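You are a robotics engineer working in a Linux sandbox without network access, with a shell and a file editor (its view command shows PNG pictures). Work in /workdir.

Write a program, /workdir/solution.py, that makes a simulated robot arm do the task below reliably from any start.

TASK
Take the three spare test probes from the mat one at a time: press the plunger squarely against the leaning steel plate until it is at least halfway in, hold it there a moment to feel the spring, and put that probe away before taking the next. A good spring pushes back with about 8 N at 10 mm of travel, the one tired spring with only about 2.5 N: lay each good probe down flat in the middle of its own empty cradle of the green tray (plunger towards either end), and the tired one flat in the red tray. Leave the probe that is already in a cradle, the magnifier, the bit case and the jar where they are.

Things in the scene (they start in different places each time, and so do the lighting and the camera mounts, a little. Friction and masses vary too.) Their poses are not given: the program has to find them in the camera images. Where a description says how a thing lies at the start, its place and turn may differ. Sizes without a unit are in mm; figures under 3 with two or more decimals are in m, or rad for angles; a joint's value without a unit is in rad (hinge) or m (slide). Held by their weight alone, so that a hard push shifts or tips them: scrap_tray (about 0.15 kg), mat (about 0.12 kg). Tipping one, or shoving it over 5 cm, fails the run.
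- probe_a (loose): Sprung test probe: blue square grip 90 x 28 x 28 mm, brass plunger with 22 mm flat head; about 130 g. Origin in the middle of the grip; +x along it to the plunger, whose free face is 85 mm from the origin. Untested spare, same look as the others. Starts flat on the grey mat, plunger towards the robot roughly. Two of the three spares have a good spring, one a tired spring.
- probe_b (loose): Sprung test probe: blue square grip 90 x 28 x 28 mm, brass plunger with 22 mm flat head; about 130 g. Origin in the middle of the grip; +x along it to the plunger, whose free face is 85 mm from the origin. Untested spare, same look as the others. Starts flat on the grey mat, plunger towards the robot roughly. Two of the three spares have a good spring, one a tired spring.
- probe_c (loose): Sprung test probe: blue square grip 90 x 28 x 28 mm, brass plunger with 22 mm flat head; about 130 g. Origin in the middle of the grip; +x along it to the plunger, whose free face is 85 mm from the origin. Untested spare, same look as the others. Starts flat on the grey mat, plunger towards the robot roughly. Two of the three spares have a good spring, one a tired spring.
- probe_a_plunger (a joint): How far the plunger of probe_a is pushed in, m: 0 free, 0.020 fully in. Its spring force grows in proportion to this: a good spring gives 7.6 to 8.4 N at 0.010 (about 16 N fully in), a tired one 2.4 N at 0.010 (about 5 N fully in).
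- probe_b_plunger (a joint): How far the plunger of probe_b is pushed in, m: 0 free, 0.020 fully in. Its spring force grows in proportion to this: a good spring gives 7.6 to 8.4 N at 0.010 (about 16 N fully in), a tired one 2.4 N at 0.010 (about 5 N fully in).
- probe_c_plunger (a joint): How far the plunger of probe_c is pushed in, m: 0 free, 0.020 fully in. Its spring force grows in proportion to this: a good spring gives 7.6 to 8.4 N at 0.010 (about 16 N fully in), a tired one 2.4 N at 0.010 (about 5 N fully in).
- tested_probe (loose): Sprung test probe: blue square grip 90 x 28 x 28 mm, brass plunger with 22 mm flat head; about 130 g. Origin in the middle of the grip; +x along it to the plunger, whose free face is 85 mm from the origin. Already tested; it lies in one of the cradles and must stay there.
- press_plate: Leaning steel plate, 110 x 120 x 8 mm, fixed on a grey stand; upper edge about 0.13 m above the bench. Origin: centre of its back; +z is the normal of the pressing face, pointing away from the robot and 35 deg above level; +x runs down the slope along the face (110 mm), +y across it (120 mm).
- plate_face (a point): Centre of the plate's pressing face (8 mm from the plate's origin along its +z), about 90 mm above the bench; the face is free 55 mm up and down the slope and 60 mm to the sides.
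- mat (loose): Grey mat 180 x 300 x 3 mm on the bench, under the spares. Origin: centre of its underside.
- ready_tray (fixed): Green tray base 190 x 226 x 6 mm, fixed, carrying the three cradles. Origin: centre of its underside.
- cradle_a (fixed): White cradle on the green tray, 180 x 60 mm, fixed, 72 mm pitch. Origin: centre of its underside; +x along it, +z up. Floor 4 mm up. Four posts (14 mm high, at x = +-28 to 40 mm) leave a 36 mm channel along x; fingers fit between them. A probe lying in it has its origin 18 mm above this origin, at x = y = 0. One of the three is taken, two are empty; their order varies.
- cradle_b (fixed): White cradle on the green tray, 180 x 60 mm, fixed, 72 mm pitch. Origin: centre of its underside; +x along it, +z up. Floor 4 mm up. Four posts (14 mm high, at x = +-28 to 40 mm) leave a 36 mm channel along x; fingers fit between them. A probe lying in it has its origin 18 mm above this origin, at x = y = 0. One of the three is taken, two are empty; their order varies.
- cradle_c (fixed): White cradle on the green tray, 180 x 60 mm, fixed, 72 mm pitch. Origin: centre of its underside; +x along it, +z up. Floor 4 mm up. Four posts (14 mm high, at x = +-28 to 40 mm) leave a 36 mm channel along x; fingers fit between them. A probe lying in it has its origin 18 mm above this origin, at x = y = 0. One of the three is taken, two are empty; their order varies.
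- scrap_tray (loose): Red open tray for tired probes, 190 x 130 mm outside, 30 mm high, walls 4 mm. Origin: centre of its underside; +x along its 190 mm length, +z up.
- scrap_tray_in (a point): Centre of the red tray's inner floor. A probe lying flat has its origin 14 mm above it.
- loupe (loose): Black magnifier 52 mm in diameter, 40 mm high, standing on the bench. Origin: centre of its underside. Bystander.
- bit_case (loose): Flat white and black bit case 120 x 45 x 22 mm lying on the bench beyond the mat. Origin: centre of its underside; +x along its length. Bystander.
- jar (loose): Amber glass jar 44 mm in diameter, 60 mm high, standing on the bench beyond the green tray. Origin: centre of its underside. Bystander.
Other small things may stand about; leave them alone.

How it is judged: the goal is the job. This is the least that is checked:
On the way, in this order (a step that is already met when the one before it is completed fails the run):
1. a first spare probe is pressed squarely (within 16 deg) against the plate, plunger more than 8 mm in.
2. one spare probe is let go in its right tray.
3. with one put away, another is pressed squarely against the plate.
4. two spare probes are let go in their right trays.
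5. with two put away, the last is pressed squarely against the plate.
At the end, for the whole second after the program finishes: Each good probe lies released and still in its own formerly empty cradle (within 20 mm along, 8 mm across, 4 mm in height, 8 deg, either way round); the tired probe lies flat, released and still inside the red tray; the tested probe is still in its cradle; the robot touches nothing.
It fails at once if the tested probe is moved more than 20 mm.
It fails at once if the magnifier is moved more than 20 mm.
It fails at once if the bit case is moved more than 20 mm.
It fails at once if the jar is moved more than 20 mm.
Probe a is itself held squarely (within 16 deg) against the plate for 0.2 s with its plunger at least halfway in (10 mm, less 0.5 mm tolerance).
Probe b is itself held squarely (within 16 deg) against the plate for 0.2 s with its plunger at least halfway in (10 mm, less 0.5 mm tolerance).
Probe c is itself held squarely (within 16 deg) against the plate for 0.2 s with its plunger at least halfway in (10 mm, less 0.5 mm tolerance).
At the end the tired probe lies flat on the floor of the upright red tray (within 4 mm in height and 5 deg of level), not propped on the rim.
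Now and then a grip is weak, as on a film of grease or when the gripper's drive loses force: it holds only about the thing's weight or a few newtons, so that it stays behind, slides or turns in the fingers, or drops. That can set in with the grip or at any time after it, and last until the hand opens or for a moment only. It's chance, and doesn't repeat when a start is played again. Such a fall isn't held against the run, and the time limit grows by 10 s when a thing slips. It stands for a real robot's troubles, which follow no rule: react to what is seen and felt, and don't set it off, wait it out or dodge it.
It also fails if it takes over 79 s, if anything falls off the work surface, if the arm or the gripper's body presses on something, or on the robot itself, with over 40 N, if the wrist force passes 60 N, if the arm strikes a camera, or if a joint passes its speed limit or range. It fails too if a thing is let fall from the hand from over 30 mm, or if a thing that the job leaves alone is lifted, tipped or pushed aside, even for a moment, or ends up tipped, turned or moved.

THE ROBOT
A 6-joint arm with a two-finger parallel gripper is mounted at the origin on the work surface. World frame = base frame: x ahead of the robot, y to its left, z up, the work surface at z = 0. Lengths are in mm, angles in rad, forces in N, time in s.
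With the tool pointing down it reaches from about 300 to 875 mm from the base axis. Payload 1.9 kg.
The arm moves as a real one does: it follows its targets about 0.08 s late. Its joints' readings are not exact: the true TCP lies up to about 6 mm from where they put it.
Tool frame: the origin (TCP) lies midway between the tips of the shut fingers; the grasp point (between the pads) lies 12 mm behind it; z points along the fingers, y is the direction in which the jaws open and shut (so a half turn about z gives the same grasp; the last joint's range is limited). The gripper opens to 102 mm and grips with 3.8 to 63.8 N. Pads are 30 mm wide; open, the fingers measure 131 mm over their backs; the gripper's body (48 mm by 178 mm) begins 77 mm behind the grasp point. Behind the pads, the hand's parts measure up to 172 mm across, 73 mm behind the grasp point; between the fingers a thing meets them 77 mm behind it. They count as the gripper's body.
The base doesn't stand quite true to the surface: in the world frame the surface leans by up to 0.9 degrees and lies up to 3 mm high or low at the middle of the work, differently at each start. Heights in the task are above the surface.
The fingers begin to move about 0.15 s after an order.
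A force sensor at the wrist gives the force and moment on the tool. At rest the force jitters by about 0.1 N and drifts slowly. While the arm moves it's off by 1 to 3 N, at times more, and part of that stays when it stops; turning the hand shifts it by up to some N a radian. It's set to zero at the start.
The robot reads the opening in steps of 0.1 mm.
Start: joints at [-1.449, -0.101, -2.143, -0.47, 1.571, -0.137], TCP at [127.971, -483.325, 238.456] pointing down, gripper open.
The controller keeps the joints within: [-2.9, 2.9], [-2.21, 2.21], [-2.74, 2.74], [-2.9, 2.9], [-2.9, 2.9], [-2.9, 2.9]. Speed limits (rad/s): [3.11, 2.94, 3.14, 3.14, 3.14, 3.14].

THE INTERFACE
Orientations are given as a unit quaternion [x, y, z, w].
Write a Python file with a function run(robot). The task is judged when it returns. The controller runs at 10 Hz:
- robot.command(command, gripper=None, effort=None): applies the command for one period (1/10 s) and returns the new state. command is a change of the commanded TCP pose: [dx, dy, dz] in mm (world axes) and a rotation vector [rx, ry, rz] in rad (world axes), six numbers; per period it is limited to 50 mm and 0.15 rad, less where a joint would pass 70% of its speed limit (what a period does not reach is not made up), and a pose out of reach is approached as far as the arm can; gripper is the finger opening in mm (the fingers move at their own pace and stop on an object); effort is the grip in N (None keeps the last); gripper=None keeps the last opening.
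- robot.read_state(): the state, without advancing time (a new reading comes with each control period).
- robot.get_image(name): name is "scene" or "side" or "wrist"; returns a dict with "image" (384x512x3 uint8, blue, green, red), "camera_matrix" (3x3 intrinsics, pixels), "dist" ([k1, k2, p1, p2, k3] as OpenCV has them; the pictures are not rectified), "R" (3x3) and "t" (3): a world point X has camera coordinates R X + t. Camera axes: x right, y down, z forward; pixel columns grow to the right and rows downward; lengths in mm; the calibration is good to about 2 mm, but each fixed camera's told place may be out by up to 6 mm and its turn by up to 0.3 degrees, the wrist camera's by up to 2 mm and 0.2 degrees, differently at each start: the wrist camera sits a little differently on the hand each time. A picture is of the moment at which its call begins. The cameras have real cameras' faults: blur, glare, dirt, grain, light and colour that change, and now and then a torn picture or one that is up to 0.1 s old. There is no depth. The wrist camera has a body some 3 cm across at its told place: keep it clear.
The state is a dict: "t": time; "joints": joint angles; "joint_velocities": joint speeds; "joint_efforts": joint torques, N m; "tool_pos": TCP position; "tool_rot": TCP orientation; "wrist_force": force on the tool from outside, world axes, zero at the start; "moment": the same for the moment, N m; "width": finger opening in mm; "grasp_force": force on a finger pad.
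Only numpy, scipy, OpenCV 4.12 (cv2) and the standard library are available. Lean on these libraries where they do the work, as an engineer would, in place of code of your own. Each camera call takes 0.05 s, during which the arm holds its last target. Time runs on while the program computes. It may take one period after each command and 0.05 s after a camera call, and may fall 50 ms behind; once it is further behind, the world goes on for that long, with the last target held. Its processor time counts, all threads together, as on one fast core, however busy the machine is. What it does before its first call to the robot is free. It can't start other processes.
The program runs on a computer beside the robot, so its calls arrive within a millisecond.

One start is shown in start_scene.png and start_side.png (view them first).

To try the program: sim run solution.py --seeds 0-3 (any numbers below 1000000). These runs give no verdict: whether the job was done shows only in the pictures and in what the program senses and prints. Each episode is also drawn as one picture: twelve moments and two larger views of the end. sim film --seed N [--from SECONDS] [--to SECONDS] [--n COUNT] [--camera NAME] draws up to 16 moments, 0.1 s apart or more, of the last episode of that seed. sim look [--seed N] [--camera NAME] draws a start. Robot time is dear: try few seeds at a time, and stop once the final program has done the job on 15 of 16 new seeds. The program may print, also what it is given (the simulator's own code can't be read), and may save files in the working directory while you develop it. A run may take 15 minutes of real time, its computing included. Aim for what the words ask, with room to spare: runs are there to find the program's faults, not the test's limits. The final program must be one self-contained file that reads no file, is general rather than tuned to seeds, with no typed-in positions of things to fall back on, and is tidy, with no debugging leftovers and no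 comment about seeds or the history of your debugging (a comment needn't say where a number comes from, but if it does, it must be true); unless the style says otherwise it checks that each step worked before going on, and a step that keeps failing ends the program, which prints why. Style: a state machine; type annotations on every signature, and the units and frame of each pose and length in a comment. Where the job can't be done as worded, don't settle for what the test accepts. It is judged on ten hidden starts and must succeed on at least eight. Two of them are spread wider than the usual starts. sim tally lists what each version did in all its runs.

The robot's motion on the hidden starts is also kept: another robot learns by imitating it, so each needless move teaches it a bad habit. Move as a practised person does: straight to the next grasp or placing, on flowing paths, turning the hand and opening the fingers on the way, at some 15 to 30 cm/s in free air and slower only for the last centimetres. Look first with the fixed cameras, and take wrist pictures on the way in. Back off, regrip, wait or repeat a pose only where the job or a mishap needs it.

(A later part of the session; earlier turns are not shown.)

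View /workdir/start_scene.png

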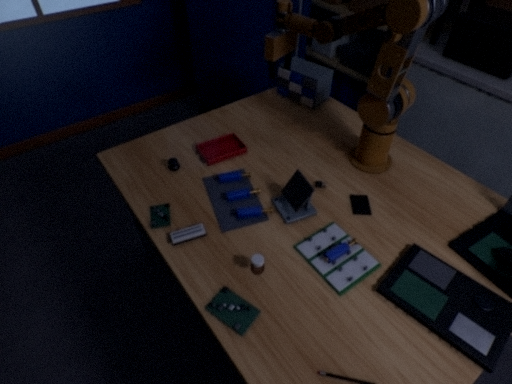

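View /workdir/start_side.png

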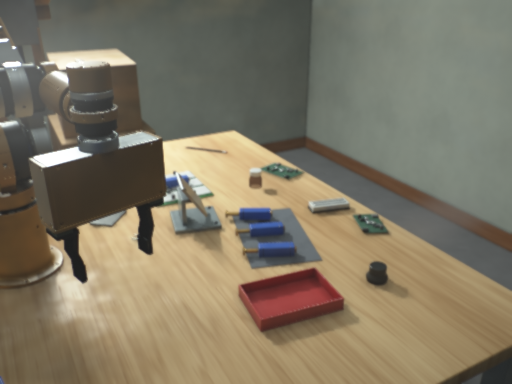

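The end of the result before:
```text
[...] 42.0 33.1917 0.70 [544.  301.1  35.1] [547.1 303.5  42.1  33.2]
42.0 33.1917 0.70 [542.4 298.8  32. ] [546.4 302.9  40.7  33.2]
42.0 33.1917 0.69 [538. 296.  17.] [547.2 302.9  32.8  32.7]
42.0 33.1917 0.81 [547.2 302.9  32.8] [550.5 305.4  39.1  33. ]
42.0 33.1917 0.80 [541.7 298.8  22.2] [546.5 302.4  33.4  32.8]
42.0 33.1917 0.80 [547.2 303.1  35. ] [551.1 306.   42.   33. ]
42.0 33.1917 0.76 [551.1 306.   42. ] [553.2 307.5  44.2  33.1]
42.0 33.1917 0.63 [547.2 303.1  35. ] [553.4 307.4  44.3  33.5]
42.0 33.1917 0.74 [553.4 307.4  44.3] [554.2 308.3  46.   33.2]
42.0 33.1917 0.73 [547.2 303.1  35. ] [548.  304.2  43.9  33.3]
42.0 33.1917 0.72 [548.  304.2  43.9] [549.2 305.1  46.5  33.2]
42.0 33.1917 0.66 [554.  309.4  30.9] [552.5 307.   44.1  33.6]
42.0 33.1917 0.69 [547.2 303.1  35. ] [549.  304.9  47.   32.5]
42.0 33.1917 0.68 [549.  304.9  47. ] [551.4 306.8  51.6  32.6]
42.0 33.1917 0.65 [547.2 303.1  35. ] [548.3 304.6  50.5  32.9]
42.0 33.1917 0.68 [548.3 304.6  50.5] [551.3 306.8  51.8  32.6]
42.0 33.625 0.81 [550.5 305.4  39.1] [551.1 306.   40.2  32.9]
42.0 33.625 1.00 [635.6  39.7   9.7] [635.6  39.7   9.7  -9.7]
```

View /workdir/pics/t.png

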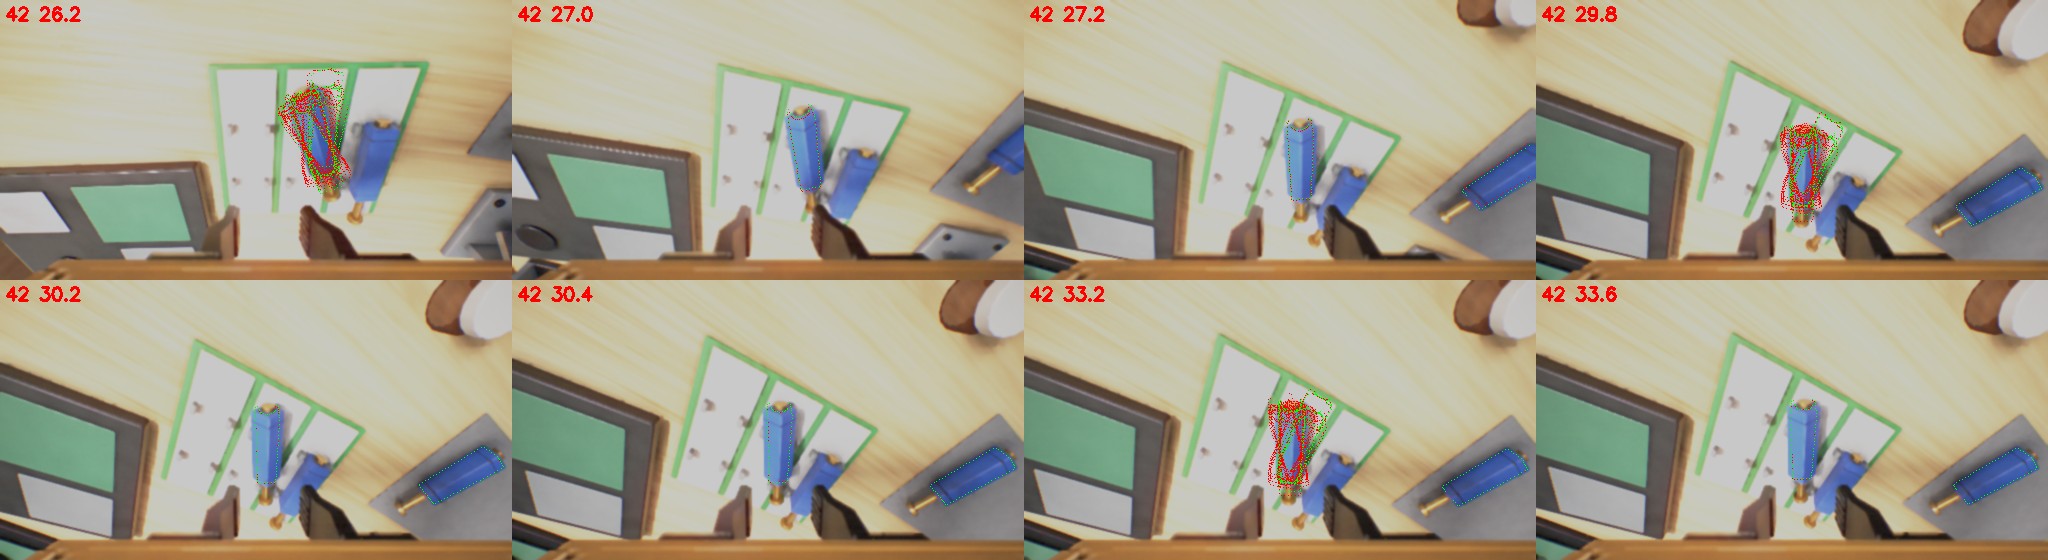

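```bash
cd /workdir; export OMP_NUM_THREADS=1; python3 - <<'E'
import numpy as np,solution as S,itertools
np.set_printoptions(precision=0,suppress=True,linewidth=190)
pl=S.make_pose((480,0,0));sol=S.Thing(S.PLATE,pl,None).solids();parts=[*S.hand_boxes(50),S.WRIST_CAMERA]
def wrist(p):
    Z=S.axes(p)[:,2];f=p[:3]+228*Z;q1=np.arctan2(f[1],f[0])-np.arcsin(68.3/np.hypot(*f[:2]));u=np.array([np.cos(q1),np.sin(q1),0]);n=np.cross(S.UP,u)
    x=np.cross(n,Z);x/=np.linalg.norm(x);w=f-211.22*x;return np.hypot(w@u,w[2]-287.03),w
for t,sh in((-15,0),(0,0),(0,-20),(10,-20),(20,-20),(-35,20)):
    h=S.make_pose((sh,0,5.5),0,np.radians(t));grip=S.make_pose(S.to_local(h,np.zeros(3)),0,-h[4])
    face=S.compose(pl,S.make_pose(90*S.UP,0,S.PLATE_TILT));H=S.hand_for(S.moved(face,S.axes(face)[:,0]*(85-17)),grip)
    print(t,sh,'press gap',S.clearance(H[None],[*S.hand_boxes(28),S.WRIST_CAMERA],sol),wrist(H))
rng=np.random.default_rng(0);out=[]
for _ in range(300):
    p=S.make_pose((480+rng.uniform(-60,100),rng.choice([-1,1])*rng.uniform(135,160),17),rng.uniform(-.6,.6))
    def gap(sh,t):
        g=S.make_pose(S.to_world(p,np.array([[sh,0,5.5]]))[0],p[3],np.radians(t))
        return S.clearance(np.array([S.moved(g,z*S.UP) for z in range(0,80,10)]),parts,sol).min()
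    b=lambda ts:max(gap(s,t) for s in(0,10,20,-10,-20) for t in ts)
    g=gap(0,-15)
    out.append([g]*4 if g>8 else [g,b((-15,0)),b((-15,0,-35)),b((-15,0,-35,15))])
o=np.array(out);print((o>6).mean(0)*100,(o>2).mean(0)*100)
E
```

```text
-15 0 press gap [50.] (np.float64(250.89418512294523), array([258.,  30., 276.]))
0 0 press gap [48.] (np.float64(238.4038827729968), array([230.,  30., 200.]))
0 -20 press gap [32.] (np.float64(227.58547686912422), array([214.,  31., 189.]))
10 -20 press gap [20.] (np.float64(249.08669392574285), array([207.,  29., 135.]))
20 -20 press gap [10.] (np.float64(286.61252815491787), array([209.,  25.,  81.]))
-35 20 press gap [69.] (np.float64(344.34434092870276), array([339.,  26., 373.]))
[ 68.  90.  96. 100.] [ 76.  95. 100. 100.]
```

```bash
cd /workdir; export OMP_NUM_THREADS=1; PYTHONPATH=dev python3 - <<'E'
from ed import Ed
e=Ed()
e.rep("""    def yield_to_contact(self) -> None:
        \"\"\"Stop pushing: make the present position the target.\"\"\"
        self.step(make_pose(self.pose[:3], *self.target[3:]))

    def brake(self, last_step: Array) -> None:
        \"\"\"Come to rest from a motion of last_step per period.\"\"\"
        for share in (0.55, 0.2):
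            self.step(self.target + share * last_step)
""","""    def yield_to_contact(self, back: Array | float = 0.0) -> None:
        \"\"\"Stop pushing: make the present position, moved by back (mm, world), the target.\"\"\"
        self.step(make_pose(self.pose[:3] + back, *self.target[3:]))

    def brake(self, last_step: Array) -> None:
        \"\"\"Come to rest from a motion of last_step per period, without going any lower.\"\"\"
        coast = moved(last_step, max(-last_step[2], 0.0) * UP)
        for share in (0.55, 0.2):
            self.step(self.target + share * coast)
""")
e.rep("""            trouble = self.dropped()
            if trouble is None and self.slipped""","""            heading = last_step[:3] / (np.linalg.norm(last_step[:3]) + 1e-6)
            if -arm.jolt @ heading > (7 if to_go < 90 else 20):
                arm.yield_to_contact(-1.5 * heading)
                if (trouble := self.dropped()) is not None:
                    raise trouble
                return False
            trouble = self.dropped()
            if trouble is None and self.slipped""")
e.between("            resistance = -arm.jolt","\n            since_shot += 1","")
e.rep("""    put_away: bool = False
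""","""    misses: int = 0             # grasps in a row that closed on too little
    put_away: bool = False
""")
e.rep('''"""Everything known that the fingers could meet when they reach for the present spare."""''','''"""The low things that the fingers could meet when they reach for the present spare."""''')
e.rep("""        return self.plate.solids() + [s for s in low if s.distance(self.spare.thing.pose[:3]) < 80]
""","""        return [solid for solid in low if solid.distance(self.spare.thing.pose[:3]) < 80]
""")
e.between("    def pick(self)","        arm.set_fingers(0.0)\n        if 25",'''    def grasp(self, shift: float, tilt: float) -> Pose:
        """Hand pose that grips the present spare shift mm towards its tail, tilted by tilt rad."""
        probe = self.spare.thing.pose
        # A fallen probe that lies on an edge looks wider, hence higher, than it is.
        height = GRASP_ABOVE_AXIS - 7 * min(self.spare.misses, 2) * self.spare.propped
        return within_yaw_range(make_pose(to_world(probe, np.array([[shift, 0, height]]))[0], probe[3], tilt))

    def plan_grasp(self) -> tuple[float, float, float]:
        """Shift (mm), tilt (rad) and opening (mm): the usual ones, unless something is in the way."""
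        obstacles, options = self.obstacles(), []
        for shift, tilt in itertools.product((0, 10, -10, 20, -20), (self.grasp_tilt(), STEEP_GRASP, 0.0)):
            descent = np.array([moved(self.grasp(shift, tilt), z * UP) for z in (0, 15, 35, 60)])
            for opening in (GRASP_OPENING, 42.0, 36.0):
                parts = [*hand_boxes(opening), WRIST_CAMERA]
                plate_gap = clearance(descent, parts, self.plate.solids()).min()
                if plate_gap < 1:
                    continue
                gap = min(plate_gap - 5, clearance(descent[:3], parts, obstacles).min() if obstacles else 99)
                if gap > 3:
                    return shift, tilt, opening
                options.append((gap - 0.08 * abs(shift) - 0.5 * (tilt != self.grasp_tilt()), shift, tilt, opening))
        if not options:
            raise Failure("the hand cannot reach a probe without striking the plate")
        return max(options)[1:]

    def pick(self) -> State:
        arm, probe = self.arm, self.spare.thing
        shift, tilt, arm.opening = self.plan_grasp()
        arrived = self.travel(lambda: self.grasp(shift, tilt), ARCH * UP, 25, [probe, *self.waiting()])
        if not arrived and arm.pose[2] > self.grasp(shift, tilt)[2] + 10:
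            raise Mishap("the fingers met something above the probe", State.SEARCH)
''')
e.rep("""            arm.set_fingers(GRASP_OPENING)
            raise Mishap(f"the fingers closed to {width:.0f} mm", State.SEARCH)
""","""            self.spare.misses += 1
            arm.set_fingers(GRASP_OPENING)
            raise Mishap(f"the fingers closed to {width:.0f} mm", State.SEARCH)
        self.spare.misses = 0
""")
e.rep("""HOVER = 125.0 ""","""STEEP_GRASP = np.radians(-35)   # rad, hand tilt that leans its body past the plate's corner
HOVER = 125.0 """)
e.rep("""                options.append((gap - 0.08 * abs(shift) - 0.5 * (tilt != self.grasp_tilt()), shift, tilt, opening))
""","""                penalty = 0.08 * abs(shift) + 0.5 * (tilt != self.grasp_tilt())
                options.append((gap - penalty, shift, tilt, opening))
""")
e.save()
s=open('dev/dry.py').read().replace("range(40)","range(138)")
s=s.replace("    print(k,'plate r","    if min(C)[0]<16 or any(g!=(50,0) for g in G) or min(D)[0]<175 or max(L)>200: print(k,G,'plate r")
open('dev/dry.py','w').write(s)
E
awk 'length>110' solution.py; time python3 dev/dry.py
```

```text
0 [(50, 0), (50, 0), (50, 0)] plate r 422 wrist (194, 'in') (543, 'put1') gap [(26, 'put0-probe'), (35, 'put1-probe')] [-0.08, 0.03, 0.03] [250, 161, 162, 116, 161, 162, 119, 161, 162]
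1 [(50, 0), (50, 0), (50, 0)] plate r 428 wrist (199, 'in') (530, 'pick') gap [(26, 'put0-probe'), (38, 'put1-probe')] [0.07, -0.0, 0.07] [249, 160, 161, 116, 160, 164, 115, 160, 161]
2 [(50, 0), (50, 0), (50, 0)] plate r 415 wrist (188, 'in') (512, 'press') gap [(30, 'put1-probe'), (32, 'put1-probe')] [-0.06, -0.06, -0.04] [249, 161, 162, 117, 161, 162, 117, 161, 161]
3 [(50, 0), (50, 0), (50, 0)] plate r 428 wrist (198, 'in') (545, 'press') gap [(31, 'put0-probe'), (36, 'put1-probe')] [0.11, -0.05, -0.05] [249, 161, 162, 115, 161, 162, 118, 161, 162]
4 [(50, 0), (50, 0), (50, 0)] plate r 441 wrist (214, 'in') (562, 'pick') gap [(34, 'put0-probe'), (34, 'put1-probe')] [0.0, -0.08, 0.0] [250, 161, 162, 118, 161, 162, 117, 161, 162]
5 [(50, 0), (50, 0), (50, 0)] plate r 407 wrist (179, 'in') (474, 'pick') gap [(34, 'put0-probe'), (37, 'press-probe')] [0.11, 0.11, 0.08] [250, 161, 162, 117, 161, 162, 117, 161, 162]
6 [(50, 0), (50, 0), (50, 0)] plate r 433 wrist (205, 'in') (509, 'press') gap [(28, 'put1-probe'), (30, 'put1-probe')] [-0.12, -0.14, -0.14] [250, 161, 162, 116, 161, 162, 118, 161, 162]
7 [(50, 0), (50, 0), (50, 0)] plate r 413 wrist (185, 'in') (511, 'pick') gap [(29, 'put0-probe'), (37, 'press-probe')] [-0.15, 0.07, -0.15] [250, 160, 161, 116, 160, 161, 115, 160, 161]
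8 [(50, 0), (50, 0), (50, 0)] plate r 434 wrist (207, 'in') (572, 'pick') gap [(28, 'put0-probe'), (38, 'put1-probe')] [0.08, 0.08, 0.12] [249, 162, 163, 118, 162, 163, 118, 162, 163]
9 [(50, 0), (50, 0), (50, 0)] plate r 452 wrist (224, 'in') (513, 'pick') gap [(35, 'put0-probe'), (37, 'press-probe')] [-0.05, 0.11, 0.11] [250, 160, 165, 115, 160, 161, 117, 160, 161]
10 [(50, 0), (50, 0), (50, 0)] plate r 431 wrist (203, 'in') (567, 'put1') gap [(37, 'press-probe'), (38, 'put0-probe')] [0.01, 0.02, 0.01] [249, 161, 162, 117, 161, 162, 116, 161, 162]
11 [(50, 0), (50, 0), (50, 0)] plate r 462 wrist (203, 'put1') (544, 'press') gap [(7, 'pick'), (7, 'put1')] [0.03, 3.17, -0.04] [250, 161, 196, 117, 161, 274, 246, 161, 162]
12 [(50, 0), (50, 0), (50, 0)] plate r 503 wrist (276, 'in') (548, 'press') gap [(19, 'put1'), (22, 'put1-probe')] [-0.08, 0.09, 0.09] [249, 160, 160, 115, 160, 164, 117, 160, 273]
13 [(50, 0), (50, 0), (50, 0)] plate r 520 wrist (293, 'in') (478, 'pick') gap [(24, 'press-probe'), (26, 'put1')] [-0.09, 0.14, -0.09] [249, 163, 162, 120, 163, 166, 116, 163, 166]
14 [(50, 0), (50, 0), (50, 0)] plate r 433 wrist (206, 'in') (538, 'put1') gap [(33, 'put0-probe'), (37, 'put1-probe')] [0.11, 0.11, -0.03] [249, 159, 161, 118, 159, 161, 118, 159, 160]
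15 [(50, 0), (50, 0), (50, 0)] plate r 408 wrist (182, 'in') (497, 'pick') gap [(35, 'put0-probe'), (38, 'press-probe')] [-0.04, 0.08, 0.08] [250, 160, 161, 115, 160, 161, 117, 160, 161]
16 [(50, 0), (50, 0), (50, 0)] plate r 431 wrist (205, 'in') (510, 'pick') gap [(28, 'put0-probe'), (36, 'press-probe')] [0.14, -0.05, 0.14] [250, 161, 162, 117, 161, 162, 116, 161, 162]
17 [(50, 0), (50, 0), (50, 0)] plate r 485 wrist (257, 'in') (566, 'press') gap [(22, 'put1-probe'), (30, 'put0-probe')] [-0.13, -0.13, 0.1] [249, 160, 165, 117, 160, 165, 117, 160, 161]
18 [(50, 0), (50, 0), (50, 0)] plate r 463 wrist (236, 'in') (509, 'press') gap [(30, 'put1-probe'), (34, 'put1-probe')] [-0.05, -0.04, -0.04] [250, 162, 166, 117, 162, 163, 118, 162, 163]
19 [(50, 0), (50, 0), (50, 0)] plate r 428 wrist (200, 'in') (532, 'pick') gap [(36, 'put0-probe'), (37, 'press-probe')] [0.07, -0.04, 0.07] [250, 160, 161, 116, 160, 164, 115, 160, 161]
20 [(50, 0), (50, 0), (50, 0)] plate r 470 wrist (243, 'in') (555, 'put0') gap [(22, 'put1-probe'), (37, 'press-probe')] [-0.04, -0.04, -0.11] [249, 162, 163, 119, 162, 167, 119, 162, 163]
21 [(50, 0), (50, 0), (50, 0)] plate r 424 wrist (196, 'in') (539, 'press') gap [(26, 'put0-probe'), (37, 'put1-probe')] [-0.02, 0.11, 0.11] [249, 161, 162, 117, 161, 162, 118, 161, 162]
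22 [(50, 0), (50, 0), (50, 0)] plate r 419 wrist (190, 'in') (520, 'pick') gap [(20, 'put0-probe'), (38, 'press-probe')] [-0.09, 0.12, -0.09] [249, 160, 161, 117, 160, 164, 115, 160, 161]
23 [(50, 0), (50, 0), (50, 0)] plate r 418 wrist (188, 'in') (548, 'press') gap [(38, 'put1-probe'), (38, 'put1-probe')] [0.12, 0.12, 0.01] [250, 162, 163, 118, 162, 163, 118, 162, 166]
24 [(50, 0), (50, 0), (50, 0)] plate r 417 wrist (190, 'in') (499, 'put1') gap [(30, 'put0-probe'), (31, 'put1-probe')] [-0.07, -0.1, -0.1] [249, 160, 161, 116, 160, 161, 117, 160, 161]
25 [(50, 0), (50, 0), (50, 0)] plate r 449 wrist (221, 'in') (531, 'press') gap [(21, 'put1-probe'), (37, 'put0-probe')] [-0.04, -0.07, -0.04] [249, 161, 162, 117, 161, 165, 116, 161, 166]
26 [(50, 0), (50, 0), (50, 0)] plate r 407 wrist (178, 'in') (482, 'put1') gap [(34, 'put0-probe'), (36, 'put1-probe')] [-0.09, -0.09, 0.03] [249, 161, 162, 118, 161, 162, 118, 161, 162]
27 [(50, 0), (50, 0), (50, 0)] plate r 427 wrist (197, 'in') (527, 'press') gap [(18, 'put1-probe'), (27, 'put1-probe')] [0.01, -0.09, -0.09] [249, 161, 162, 116, 161, 162, 118, 161, 162]
28 [(50, 0), (50, 0), (50, 0)] plate r 471 wrist (244, 'in') (509, 'put0') gap [(24, 'put1-probe'), (30, 'press-probe')] [-0.15, -0.02, -0.15] [249, 162, 163, 118, 164, 166, 117, 162, 163]
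29 [(50, 0), (50, 0), (50, 0)] plate r 481 wrist (253, 'in') (543, 'press') gap [(25, 'put1-probe'), (31, 'put0-probe')] [-0.13, -0.13, 0.05] [250, 161, 162, 118, 161, 166, 118, 161, 166]
30 [(50, 0), (50, 0), (50, 0)] plate r 444 wrist (217, 'in') (535, 'press') gap [(31, 'put1-probe'), (34, 'put0-probe')] [-0.15, 0.04, 0.04] [250, 161, 162, 116, 161, 162, 118, 161, 162]
31 [(50, 0), (50, 0), (50, 0)] plate r 492 wrist (265, 'in') (547, 'press') gap [(32, 'put1-probe'), (35, 'put1-probe')] [0.07, 0.08, 0.07] [249, 162, 166, 118, 162, 162, 117, 162, 166]
32 [(50, 0), (50, 0), (50, 0)] plate r 426 wrist (198, 'in') (502, 'press') gap [(34, 'put0-probe'), (35, 'put1-probe')] [0.12, 0.12, 0.11] [249, 160, 161, 116, 159, 161, 116, 160, 164]
33 [(50, 0), (50, 0), (50, 0)] plate r 453 wrist (224, 'in') (545, 'press') gap [(34, 'put1-probe'), (34, 'put1-probe')] [-0.11, -0.01, -0.01] [250, 161, 165, 116, 161, 162, 118, 161, 162]
34 [(50, 0), (50, 0), (50, 0)] plate r 433 wrist (206, 'in') (517, 'press') gap [(21, 'put1-probe'), (32, 'put1-probe')] [-0.07, -0.1, -0.07] [249, 160, 165, 117, 160, 165, 115, 160, 165]
35 [(50, 0), (50, 0), (50, 0)] plate r 423 wrist (195, 'in') (491, 'put1') gap [(26, 'put0-probe'), (29, 'put1-probe')] [-0.15, -0.15, -0.14] [250, 162, 163, 118, 162, 163, 119, 162, 163]
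36 [(50, 0), (50, 0), (50, 0)] plate r 435 wrist (207, 'in') (548, 'put1') gap [(35, 'press-probe'), (37, 'press-probe')] [-0.09, -0.06, -0.06] [250, 161, 166, 115, 161, 162, 117, 163, 162]
37 [(50, 0), (50, 0), (50, 0)] plate r 442 wrist (213, 'in') (521, 'press') gap [(28, 'put0-probe'), (38, 'press-probe')] [-0.11, 0.01, -0.11] [249, 161, 162, 117, 161, 165, 116, 161, 162]
38 [(50, 0), (50, 0), (50, 0)] plate r 409 wrist (179, 'in') (492, 'put1') gap [(32, 'press-probe'), (32, 'put0-probe')] [-0.06, -0.06, 0.09] [250, 160, 161, 118, 160, 161, 118, 160, 165]
39 [(50, 0), (50, 0), (50, 0)] plate r 404 wrist (174, 'in') (484, 'press') gap [(27, 'put0-probe'), (39, 'press-probe')] [0.03, 0.06, 0.06] [249, 161, 166, 117, 161, 162, 118, 161, 162]
40 [(50, 0), (50, 0), (50, 0)] plate r 437 wrist (209, 'in') (562, 'press') gap [(22, 'put0-probe'), (33, 'put1-probe')] [-0.01, 0.15, -0.01] [249, 161, 162, 118, 161, 162, 116, 161, 162]
41 [(50, 0), (50, 0), (50, 0)] plate r 426 wrist (196, 'in') (477, 'pick') gap [(38, 'press-probe'), (38, 'put1-probe')] [-0.1, -0.1, 0.12] [249, 161, 162, 118, 161, 162, 118, 161, 165]
42 [(50, 0), (50, 0), (50, 0)] plate r 442 wrist (215, 'in') (531, 'pick') gap [(31, 'put0-probe'), (37, 'put1-probe')] [0.11, 0.09, 0.09] [250, 161, 162, 116, 161, 162, 118, 161, 162]
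43 [(50, 0), (50, 0), (50, 0)] plate r 419 wrist (192, 'in') (502, 'put1') gap [(34, 'put0-probe'), (36, 'press-probe')] [-0.09, -0.09, -0.09] [249, 162, 163, 118, 162, 163, 118, 162, 163]
44 [(50, 0), (50, 0), (50, 0)] plate r 472 wrist (243, 'in') (514, 'press') gap [(28, 'press-probe'), (32, 'put0-probe')] [-0.03, -0.03, 0.02] [250, 161, 162, 118, 161, 162, 118, 161, 166]
45 [(50, 0), (50, 0), (50, 0)] plate r 438 wrist (209, 'in') (546, 'press') gap [(25, 'put0-probe'), (36, 'put1-probe')] [-0.14, 0.08, 0.08] [250, 161, 165, 115, 161, 162, 117, 161, 162]
46 [(50, 0), (50, 0), (50, 0)] plate r 455 wrist (227, 'in') (569, 'put1') gap [(36, 'press-probe'), (39, 'press-probe')] [-0.05, 0.04, -0.05] [249, 159, 160, 115, 159, 164, 113, 159, 160]
47 [(50, 0), (50, 0), (50, 0)] plate r 429 wrist (199, 'in') (495, 'put0') gap [(36, 'press-probe'), (37, 'put1-probe')] [0.08, 0.08, -0.07] [250, 160, 161, 117, 160, 161, 118, 160, 165]
48 [(50, 0), (50, 0), (50, 0)] plate r 409 wrist (180, 'in') (505, 'press') gap [(35, 'put0-probe'), (37, 'put1-probe')] [-0.02, -0.05, -0.05] [249, 163, 163, 118, 163, 164, 120, 163, 164]
49 [(50, 0), (50, 0), (50, 0)] plate r 437 wrist (209, 'in') (541, 'press') gap [(33, 'put0-probe'), (38, 'put1-probe')] [0.13, 0.06, 0.13] [250, 161, 162, 117, 161, 165, 116, 161, 162]
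50 [(50, 0), (50, 0), (50, 0)] plate r 438 wrist (211, 'in') (526, 'press') gap [(39, 'press-probe'), (39, 'put0-probe')] [0.02, 0.02, -0.02] [249, 161, 166, 118, 161, 166, 118, 161, 162]
51 [(50, 0), (50, 0), (50, 0)] plate r 417 wrist (189, 'in') (486, 'pick') gap [(37, 'press-probe'), (38, 'put1-probe')] [-0.13, -0.1, -0.1] [249, 161, 165, 116, 161, 162, 117, 161, 162]
52 [(50, 0), (50, 0), (50, 0)] plate r 399 wrist (171, 'in') (517, 'press') gap [(33, 'put1'), (34, 'press-probe')] [-0.05, 0.07, -0.05] [249, 160, 162, 117, 161, 165, 116, 161, 165]
53 [(50, 0), (50, 0), (50, 0)] plate r 420 wrist (192, 'in') (488, 'pick') gap [(35, 'put0-probe'), (36, 'put1-probe')] [0.14, 0.14, 0.09] [249, 162, 163, 119, 162, 163, 119, 162, 167]
54 [(50, 0), (50, 0), (50, 0)] plate r 437 wrist (209, 'in') (527, 'pick') gap [(30, 'put1-probe'), (31, 'put1-probe')] [-0.02, 0.04, 0.04] [249, 159, 164, 115, 159, 161, 117, 159, 161]
55 [(50, 0), (50, 0), (50, 0)] plate r 398 wrist (171, 'in') (508, 'press') gap [(35, 'put1-probe'), (36, 'put1-probe')] [0.11, -0.04, 0.11] [249, 160, 161, 117, 160, 161, 115, 160, 161]
56 [(50, 0), (50, 0), (50, 0)] plate r 413 wrist (183, 'in') (525, 'press') gap [(29, 'put1-probe'), (35, 'put0-probe')] [0.04, 0.04, -0.01] [250, 161, 162, 118, 161, 166, 118, 161, 162]
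57 [(50, 0), (50, 0), (50, 0)] plate r 425 wrist (197, 'in') (489, 'press') gap [(32, 'put1-probe'), (34, 'put1-probe')] [0.03, 0.05, 0.05] [250, 161, 165, 116, 161, 162, 117, 161, 162]
58 [(50, 0), (50, 0), (50, 0)] plate r 407 wrist (178, 'in') (485, 'put0') gap [(29, 'put0-probe'), (31, 'put1-probe')] [-0.04, -0.02, -0.04] [249, 162, 163, 118, 162, 163, 117, 162, 163]
59 [(50, 0), (50, 0), (50, 0)] plate r 448 wrist (221, 'in') (517, 'press') gap [(29, 'put0-probe'), (29, 'put1-probe')] [0.01, 0.01, -0.11] [249, 161, 162, 118, 161, 166, 118, 161, 162]
60 [(50, 0), (50, 0), (50, 0)] plate r 411 wrist (183, 'in') (498, 'pick') gap [(35, 'put1-probe'), (37, 'put0-probe')] [0.12, 0.06, 0.06] [250, 160, 161, 115, 160, 161, 117, 160, 161]
61 [(50, 0), (50, 0), (50, 0)] plate r 440 wrist (214, 'in') (556, 'put1') gap [(36, 'put1-probe'), (37, 'put0-probe')] [-0.12, -0.05, -0.12] [250, 160, 162, 117, 160, 161, 115, 160, 162]
62 [(50, 0), (50, 0), (50, 0)] plate r 445 wrist (218, 'in') (526, 'press') gap [(33, 'put0-probe'), (35, 'put1-probe')] [0.11, 0.11, 0.09] [249, 161, 162, 117, 161, 162, 117, 161, 162]
63 [(50, 0), (50, 0), (50, 0)] plate r 408 wrist (179, 'in') (480, 'press') gap [(21, 'put0-probe'), (34, 'put1-probe')] [0.0, 0.05, 0.05] [250, 162, 162, 116, 162, 163, 118, 162, 166]
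64 [(50, 0), (50, 0), (50, 0)] plate r 485 wrist (258, 'in') (528, 'press') gap [(26, 'put1-probe'), (32, 'put0-probe')] [-0.08, -0.12, -0.08] [249, 159, 161, 116, 159, 160, 115, 159, 161]
65 [(50, 0), (50, 20), (50, 0)] plate r 518 wrist (292, 'in') (554, 'put1') gap [(10, 'press'), (12, 'pick')] [-0.05, -0.05, 0.06] [249, 160, 162, 246, 173, 176, 121, 162, 161]
66 [(50, 0), (50, 0), (50, 0)] plate r 444 wrist (216, 'in') (555, 'press') gap [(20, 'put1'), (23, 'put1-probe')] [-0.03, 0.1, 0.1] [249, 162, 167, 117, 162, 167, 118, 162, 167]
67 [(50, 0), (50, 0), (50, 0)] plate r 416 wrist (186, 'in') (528, 'press') gap [(20, 'put0-probe'), (37, 'put1-probe')] [0.05, 0.13, 0.05] [249, 160, 161, 117, 160, 161, 115, 160, 161]
68 [(50, 0), (50, 0), (50, 0)] plate r 436 wrist (207, 'in') (505, 'pick') gap [(34, 'put0-probe'), (35, 'put1-probe')] [-0.08, -0.08, -0.09] [250, 161, 162, 118, 161, 162, 118, 161, 162]
69 [(50, 0), (50, 0), (50, 0)] plate r 426 wrist (199, 'in') (549, 'put1') gap [(23, 'press-probe'), (26, 'press-probe')] [0.05, -0.07, -0.07] [249, 162, 163, 116, 164, 163, 118, 162, 163]
70 [(50, 0), (50, 0), (50, 0)] plate r 421 wrist (193, 'in') (543, 'press') gap [(24, 'put0-probe'), (37, 'put1-probe')] [-0.07, 0.15, -0.07] [249, 161, 162, 117, 161, 162, 115, 161, 162]
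71 [(50, 0), (50, 0), (50, 0)] plate r 422 wrist (193, 'in') (501, 'put0') gap [(24, 'put0-probe'), (37, 'press-probe')] [0.04, 0.04, 0.07] [249, 161, 162, 117, 161, 162, 118, 161, 162]
72 [(50, 0), (50, 0), (50, 0)] plate r 407 wrist (179, 'in') (568, 'put0') gap [(39, 'press-probe'), (39, 'put1-probe')] [0.03, -0.12, -0.12] [249, 160, 161, 115, 160, 161, 118, 160, 161]
73 [(50, 0), (50, 0), (50, 0)] plate r 412 wrist (184, 'in') (559, 'put0') gap [(37, 'put0-probe'), (38, 'press-probe')] [0.0, -0.1, 0.0] [250, 161, 162, 117, 161, 162, 115, 161, 162]
74 [(50, 0), (50, 0), (50, 0)] plate r 425 wrist (196, 'in') (503, 'press') gap [(28, 'put0-probe'), (38, 'put1-probe')] [-0.06, -0.06, 0.11] [249, 161, 162, 117, 161, 162, 117, 161, 161]
75 [(50, 0), (50, 0), (50, 0)] plate r 416 wrist (187, 'in') (483, 'press') gap [(22, 'put0-probe'), (24, 'put1-probe')] [0.12, 0.02, 0.02] [250, 160, 161, 116, 160, 161, 117, 160, 165]
76 [(50, 0), (50, 0), (50, 0)] plate r 485 wrist (258, 'in') (539, 'press') gap [(23, 'put0-probe'), (24, 'put1-probe')] [-0.01, 0.06, -0.01] [250, 161, 162, 117, 161, 162, 116, 161, 166]
77 [(50, 0), (50, 0), (50, 0)] plate r 424 wrist (195, 'in') (481, 'press') gap [(23, 'put1-probe'), (36, 'put0-probe')] [-0.05, -0.05, -0.08] [249, 160, 161, 118, 160, 165, 118, 160, 165]
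78 [(50, 0), (50, 0), (50, 0)] plate r 412 wrist (182, 'in') (507, 'press') gap [(25, 'put0-probe'), (36, 'put1-probe')] [-0.08, -0.05, -0.05] [250, 161, 196, 117, 161, 162, 117, 161, 162]
79 [(50, 0), (50, 0), (50, 0)] plate r 453 wrist (225, 'in') (545, 'press') gap [(24, 'put0-probe'), (38, 'put1-probe')] [-0.05, 0.03, -0.05] [250, 161, 162, 117, 161, 162, 116, 161, 162]
80 [(50, 0), (50, 0), (50, 0)] plate r 434 wrist (205, 'in') (500, 'pick') gap [(35, 'put0-probe'), (36, 'press-probe')] [-0.1, -0.1, -0.1] [250, 161, 162, 118, 161, 162, 118, 161, 166]
81 [(50, 0), (50, 0), (50, 0)] plate r 451 wrist (222, 'in') (505, 'press') gap [(31, 'put1-probe'), (33, 'put1-probe')] [0.03, -0.03, -0.03] [250, 161, 166, 117, 161, 162, 118, 161, 162]
82 [(50, 0), (50, 0), (50, 0)] plate r 503 wrist (275, 'in') (555, 'press') gap [(24, 'put0-probe'), (26, 'put1-probe')] [0.02, -0.1, 0.02] [249, 160, 161, 117, 160, 161, 115, 160, 161]
83 [(50, 0), (50, 0), (50, 0)] plate r 437 wrist (209, 'in') (481, 'press') gap [(26, 'press-probe'), (26, 'press-probe')] [-0.01, -0.01, 0.12] [250, 161, 163, 118, 161, 163, 118, 161, 166]
84 [(50, 0), (50, 0), (50, 0)] plate r 431 wrist (204, 'in') (560, 'put1') gap [(37, 'press-probe'), (37, 'press-probe')] [0.14, -0.11, -0.11] [249, 161, 162, 118, 161, 163, 119, 161, 163]
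85 [(50, 0), (50, 0), (50, 0)] plate r 423 wrist (193, 'in') (532, 'press') gap [(29, 'put0-probe'), (39, 'press-probe')] [0.06, 0.12, 0.06] [250, 159, 160, 117, 159, 160, 114, 159, 160]
86 [(50, 0), (50, 0), (50, 0)] plate r 429 wrist (200, 'in') (537, 'put1') gap [(24, 'put0-probe'), (38, 'press-probe')] [-0.01, -0.01, 0.03] [250, 160, 161, 117, 160, 161, 116, 160, 161]
87 [(50, 0), (50, 0), (50, 0)] plate r 432 wrist (203, 'in') (527, 'press') gap [(35, 'put1-probe'), (36, 'put1-probe')] [0.1, -0.15, -0.15] [250, 162, 163, 117, 162, 163, 119, 162, 163]
88 [(50, 0), (50, 0), (50, 0)] plate r 453 wrist (226, 'in') (553, 'press') gap [(37, 'put0-probe'), (37, 'put1-probe')] [-0.04, 0.04, -0.04] [250, 161, 166, 117, 161, 162, 115, 161, 166]
89 [(50, 0), (50, 0), (50, 0)] plate r 514 wrist (285, 'put0') (564, 'pick') gap [(27, 'press'), (29, 'pick')] [-0.07, -0.07, 0.11] [249, 161, 162, 119, 163, 162, 117, 161, 165]
90 [(50, 0), (50, 0), (50, 0)] plate r 422 wrist (195, 'in') (537, 'press') gap [(21, 'put0-probe'), (28, 'put1-probe')] [0.08, -0.08, -0.08] [249, 162, 162, 116, 162, 163, 118, 162, 163]
91 [(50, 0), (50, 0), (50, 0)] plate r 428 wrist (201, 'in') (506, 'press') gap [(26, 'put1-probe'), (34, 'put0-probe')] [0.13, 0.02, 0.13] [249, 159, 160, 116, 159, 160, 114, 159, 164]
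92 [(50, 0), (50, 0), (50, 0)] plate r 419 wrist (190, 'in') (545, 'press') gap [(32, 'put0-probe'), (35, 'put1-probe')] [0.03, 0.03, 0.01] [249, 161, 162, 117, 161, 162, 117, 161, 162]
93 [(50, 0), (50, 0), (50, 0)] plate r 424 wrist (196, 'in') (473, 'press') gap [(27, 'put1-probe'), (28, 'put1')] [0.09, -0.08, -0.08] [250, 161, 165, 115, 161, 166, 116, 161, 166]
94 [(50, 0), (50, 0), (50, 0)] plate r 426 wrist (197, 'in') (516, 'press') gap [(38, 'press-probe'), (39, 'press-probe')] [0.1, -0.07, 0.1] [249, 163, 164, 119, 163, 167, 119, 163, 164]
95 [(50, 0), (50, 0), (50, 0)] plate r 397 wrist (167, 'in') (522, 'press') gap [(30, 'put0-probe'), (38, 'put1-probe')] [-0.11, -0.11, 0.01] [250, 161, 162, 118, 161, 162, 118, 161, 165]
96 [(50, 0), (50, 0), (50, 0)] plate r 433 wrist (205, 'in') (518, 'press') gap [(24, 'put0-probe'), (31, 'put1-probe')] [0.13, -0.09, -0.09] [249, 162, 163, 118, 162, 167, 119, 162, 167]
97 [(50, 0), (50, 0), (50, 0)] plate r 423 wrist (194, 'in') (560, 'put0') gap [(36, 'put1-probe'), (37, 'press-probe')] [-0.14, 0.01, -0.14] [250, 160, 161, 117, 160, 161, 115, 160, 161]
98 [(50, 0), (50, 0), (50, 0)] plate r 501 wrist (275, 'in') (535, 'pick') gap [(20, 'put0-probe'), (28, 'put1-probe')] [0.12, 0.12, 0.12] [249, 161, 162, 118, 161, 162, 118, 161, 162]
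99 [(50, 0), (50, 0), (50, 0)] plate r 453 wrist (227, 'in') (558, 'put1') gap [(27, 'press-probe'), (29, 'press-probe')] [0.07, 0.11, 0.11] [250, 161, 162, 115, 161, 162, 117, 161, 162]
100 [(50, 0), (50, 0), (50, 0)] plate r 480 wrist (252, 'in') (548, 'press') gap [(35, 'put1-probe'), (37, 'press-probe')] [0.09, 0.06, 0.09] [249, 160, 165, 117, 160, 165, 115, 160, 165]
101 [(50, 0), (50, 0), (50, 0)] plate r 473 wrist (245, 'in') (519, 'put0') gap [(23, 'put0-probe'), (31, 'press-probe')] [-0.11, -0.11, -0.12] [249, 163, 162, 117, 161, 162, 118, 163, 162]
102 [(50, 0), (50, 0), (50, 0)] plate r 415 wrist (189, 'in') (513, 'pick') gap [(36, 'put0-probe'), (38, 'put1-probe')] [0.01, 0.1, 0.1] [249, 161, 162, 116, 161, 162, 117, 161, 162]
103 [(50, 0), (50, 0), (50, 0)] plate r 418 wrist (189, 'in') (521, 'press') gap [(28, 'put0-probe'), (34, 'put1-probe')] [-0.03, 0.03, -0.03] [249, 161, 162, 118, 161, 165, 116, 161, 162]
104 [(50, 0), (50, 0), (50, 0)] plate r 458 wrist (231, 'in') (550, 'press') gap [(23, 'put0-probe'), (36, 'put1-probe')] [-0.08, -0.08, 0.13] [249, 160, 161, 117, 160, 161, 117, 160, 161]
105 [(50, 0), (50, 0), (50, 0)] plate r 449 wrist (219, 'in') (519, 'press') gap [(29, 'put0-probe'), (38, 'press-probe')] [0.06, 0.03, 0.03] [249, 160, 165, 115, 160, 161, 117, 160, 161]
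106 [(50, 0), (50, 0), (50, 0)] plate r 448 wrist (221, 'in') (523, 'press') gap [(20, 'put0-probe'), (22, 'put1-probe')] [-0.07, 0.04, -0.07] [249, 160, 161, 118, 160, 161, 116, 160, 161]
107 [(50, 0), (50, 0), (50, 0)] plate r 413 wrist (185, 'in') (477, 'press') gap [(23, 'put1-probe'), (35, 'put0-probe')] [-0.04, -0.04, 0.15] [250, 161, 166, 117, 161, 166, 117, 161, 162]
108 [(50, 0), (50, 0), (50, 0)] plate r 407 wrist (178, 'in') (506, 'press') gap [(34, 'put0-probe'), (34, 'put1')] [-0.08, -0.02, -0.02] [250, 160, 161, 115, 160, 162, 117, 160, 165]
109 [(50, 0), (50, 0), (50, 0)] plate r 399 wrist (171, 'in') (530, 'press') gap [(24, 'put0-probe'), (36, 'put1-probe')] [-0.11, -0.12, -0.11] [249, 162, 163, 119, 162, 163, 118, 162, 163]
110 [(50, 0), (50, 0), (50, 0)] plate r 414 wrist (187, 'in') (526, 'press') gap [(21, 'put1-probe'), (27, 'put1-probe')] [-0.14, -0.14, 0.1] [249, 162, 163, 118, 162, 167, 119, 162, 166]
111 [(50, 0), (50, 0), (50, 0)] plate r 467 wrist (239, 'in') (539, 'put0') gap [(25, 'put1-probe'), (28, 'put1-probe')] [0.03, -0.03, -0.03] [249, 161, 162, 117, 161, 166, 118, 161, 166]
112 [(50, 0), (50, 0), (50, 0)] plate r 456 wrist (229, 'in') (495, 'press') gap [(27, 'put0-probe'), (28, 'put1-probe')] [-0.12, 0.04, -0.12] [250, 161, 162, 118, 161, 162, 115, 161, 162]
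113 [(50, 0), (50, 0), (50, 0)] plate r 506 wrist (280, 'in') (538, 'put0') gap [(21, 'put1-probe'), (27, 'press-probe')] [-0.09, -0.09, 0.06] [249, 161, 162, 117, 161, 165, 120, 161, 161]
114 [(50, 0), (50, 0), (50, 0)] plate r 412 wrist (184, 'in') (549, 'pick') gap [(32, 'put0-probe'), (37, 'put1-probe')] [0.05, 0.14, 0.14] [249, 161, 162, 115, 161, 162, 117, 161, 162]
115 [(50, 0), (50, 0), (50, 0)] plate r 429 wrist (202, 'in') (558, 'press') gap [(33, 'put1-probe'), (36, 'put0-probe')] [0.01, -0.0, 0.01] [249, 162, 163, 118, 162, 163, 117, 162, 163]
116 [(50, 0), (50, 0), (50, 0)] plate r 495 wrist (268, 'in') (557, 'press') gap [(11, 'pick'), (11, 'put1')] [-0.04, -0.04, -0.09] [249, 161, 197, 118, 161, 274, 246, 161, 166]
117 [(50, 0), (50, 0), (50, 0)] plate r 420 wrist (190, 'in') (529, 'press') gap [(24, 'put0-probe'), (39, 'press-probe')] [-0.01, -0.1, -0.1] [250, 160, 165, 116, 160, 161, 117, 160, 161]
118 [(50, 0), (50, 0), (50, 0)] plate r 435 wrist (206, 'in') (533, 'press') gap [(26, 'put0-probe'), (27, 'put1-probe')] [-0.12, 0.08, -0.12] [250, 161, 162, 117, 161, 165, 116, 161, 162]
119 [(50, 0), (50, 0), (50, 0)] plate r 450 wrist (222, 'in') (539, 'press') gap [(29, 'put1-probe'), (31, 'put1-probe')] [0.11, 0.11, 0.09] [249, 161, 162, 118, 161, 162, 119, 161, 162]
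120 [(50, 0), (50, 0), (50, 0)] plate r 450 wrist (222, 'in') (568, 'put1') gap [(32, 'put0-probe'), (36, 'press-probe')] [-0.1, 0.15, 0.15] [249, 162, 166, 117, 162, 162, 117, 162, 162]
121 [(50, 0), (50, 0), (50, 0)] plate r 406 wrist (177, 'in') (518, 'press') gap [(30, 'put1-probe'), (32, 'put1-probe')] [-0.05, 0.01, -0.05] [250, 160, 161, 117, 160, 161, 116, 160, 161]
122 [(50, 0), (50, 0), (50, 0)] plate r 412 wrist (181, 'in') (494, 'put1') gap [(39, 'press-probe'), (39, 'press-probe')] [0.13, 0.13, -0.04] [250, 160, 161, 116, 160, 161, 116, 160, 165]
123 [(50, 0), (50, 0), (50, 0)] plate r 455 wrist (227, 'in') (544, 'press') gap [(31, 'put0-probe'), (35, 'put1-probe')] [0.1, 0.13, 0.13] [249, 161, 162, 118, 161, 162, 120, 161, 162]
124 [(50, 0), (50, 0), (50, 0)] plate r 439 wrist (210, 'in') (526, 'press') gap [(36, 'press-probe'), (36, 'put0-probe')] [-0.13, 0.07, -0.13] [249, 162, 163, 118, 162, 166, 118, 162, 163]
125 [(50, 0), (50, 0), (50, 0)] plate r 517 wrist (289, 'in') (544, 'press') gap [(25, 'put1-probe'), (31, 'put1-probe')] [0.02, 0.02, -0.09] [249, 160, 161, 117, 160, 161, 117, 160, 164]
126 [(50, 0), (50, 0), (50, 0)] plate r 414 wrist (184, 'in') (548, 'pick') gap [(28, 'put0-probe'), (38, 'press-probe')] [0.11, 0.13, 0.13] [249, 161, 161, 115, 161, 162, 117, 161, 162]
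127 [(50, 0), (50, 0), (50, 0)] plate r 410 wrist (182, 'in') (528, 'press') gap [(32, 'put0-probe'), (38, 'put1-probe')] [-0.12, 0.12, -0.12] [249, 161, 162, 117, 161, 162, 117, 161, 162]
128 [(50, 0), (50, 0), (50, 0)] plate r 480 wrist (254, 'in') (550, 'press') gap [(21, 'put1-probe'), (37, 'press-probe')] [-0.13, -0.13, -0.12] [249, 160, 162, 117, 160, 165, 117, 160, 165]
129 [(50, 0), (50, 0), (50, 0)] plate r 474 wrist (247, 'in') (559, 'put1') gap [(23, 'press-probe'), (32, 'press-probe')] [0.06, 0.1, 0.1] [250, 161, 162, 117, 161, 162, 118, 161, 162]
130 [(50, 0), (50, 0), (50, 0)] plate r 418 wrist (189, 'in') (525, 'pick') gap [(32, 'put0-probe'), (37, 'press-probe')] [-0.04, -0.09, -0.04] [249, 161, 162, 118, 161, 162, 116, 161, 162]
131 [(50, 0), (50, 0), (50, 0)] plate r 447 wrist (219, 'in') (536, 'pick') gap [(30, 'put0-probe'), (36, 'put1-probe')] [-0.0, -0.0, 0.08] [250, 160, 161, 117, 160, 161, 117, 160, 165]
132 [(50, 0), (50, 0), (50, 0)] plate r 429 wrist (202, 'in') (463, 'press') gap [(20, 'put1-probe'), (26, 'put1-probe')] [0.11, -0.12, -0.12] [250, 160, 160, 114, 160, 161, 117, 160, 161]
133 [(50, 0), (50, 0), (50, 0)] plate r 456 wrist (229, 'in') (508, 'press') gap [(25, 'put1-probe'), (35, 'put0-probe')] [0.03, -0.0, 0.03] [250, 160, 162, 117, 160, 165, 115, 160, 165]
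134 [(50, 0), (50, 0), (50, 0)] plate r 435 wrist (209, 'in') (515, 'pick') gap [(34, 'press-probe'), (36, 'put0-probe')] [-0.08, -0.08, -0.1] [249, 162, 163, 118, 162, 163, 119, 162, 163]
135 [(50, 0), (50, 0), (50, 0)] plate r 444 wrist (215, 'in') (510, 'press') gap [(24, 'put1-probe'), (33, 'put1-probe')] [0.13, -0.14, -0.14] [249, 161, 165, 116, 161, 162, 118, 161, 162]
136 [(50, 0), (50, 0), (50, 0)] plate r 423 wrist (195, 'in') (506, 'press') gap [(20, 'put0-probe'), (26, 'put1')] [-0.12, 0.07, -0.12] [249, 161, 166, 117, 161, 162, 116, 161, 166]
137 [(50, 0), (50, 0), (50, 0)] plate r 392 wrist (164, 'in') (493, 'put1') gap [(24, 'put0-probe'), (38, 'press-probe')] [-0.07, -0.07, -0.09] [249, 161, 162, 117, 161, 162, 117, 161, 162]

real	4m41.551s
user	4m25.047s
sys	0m7.451s
```

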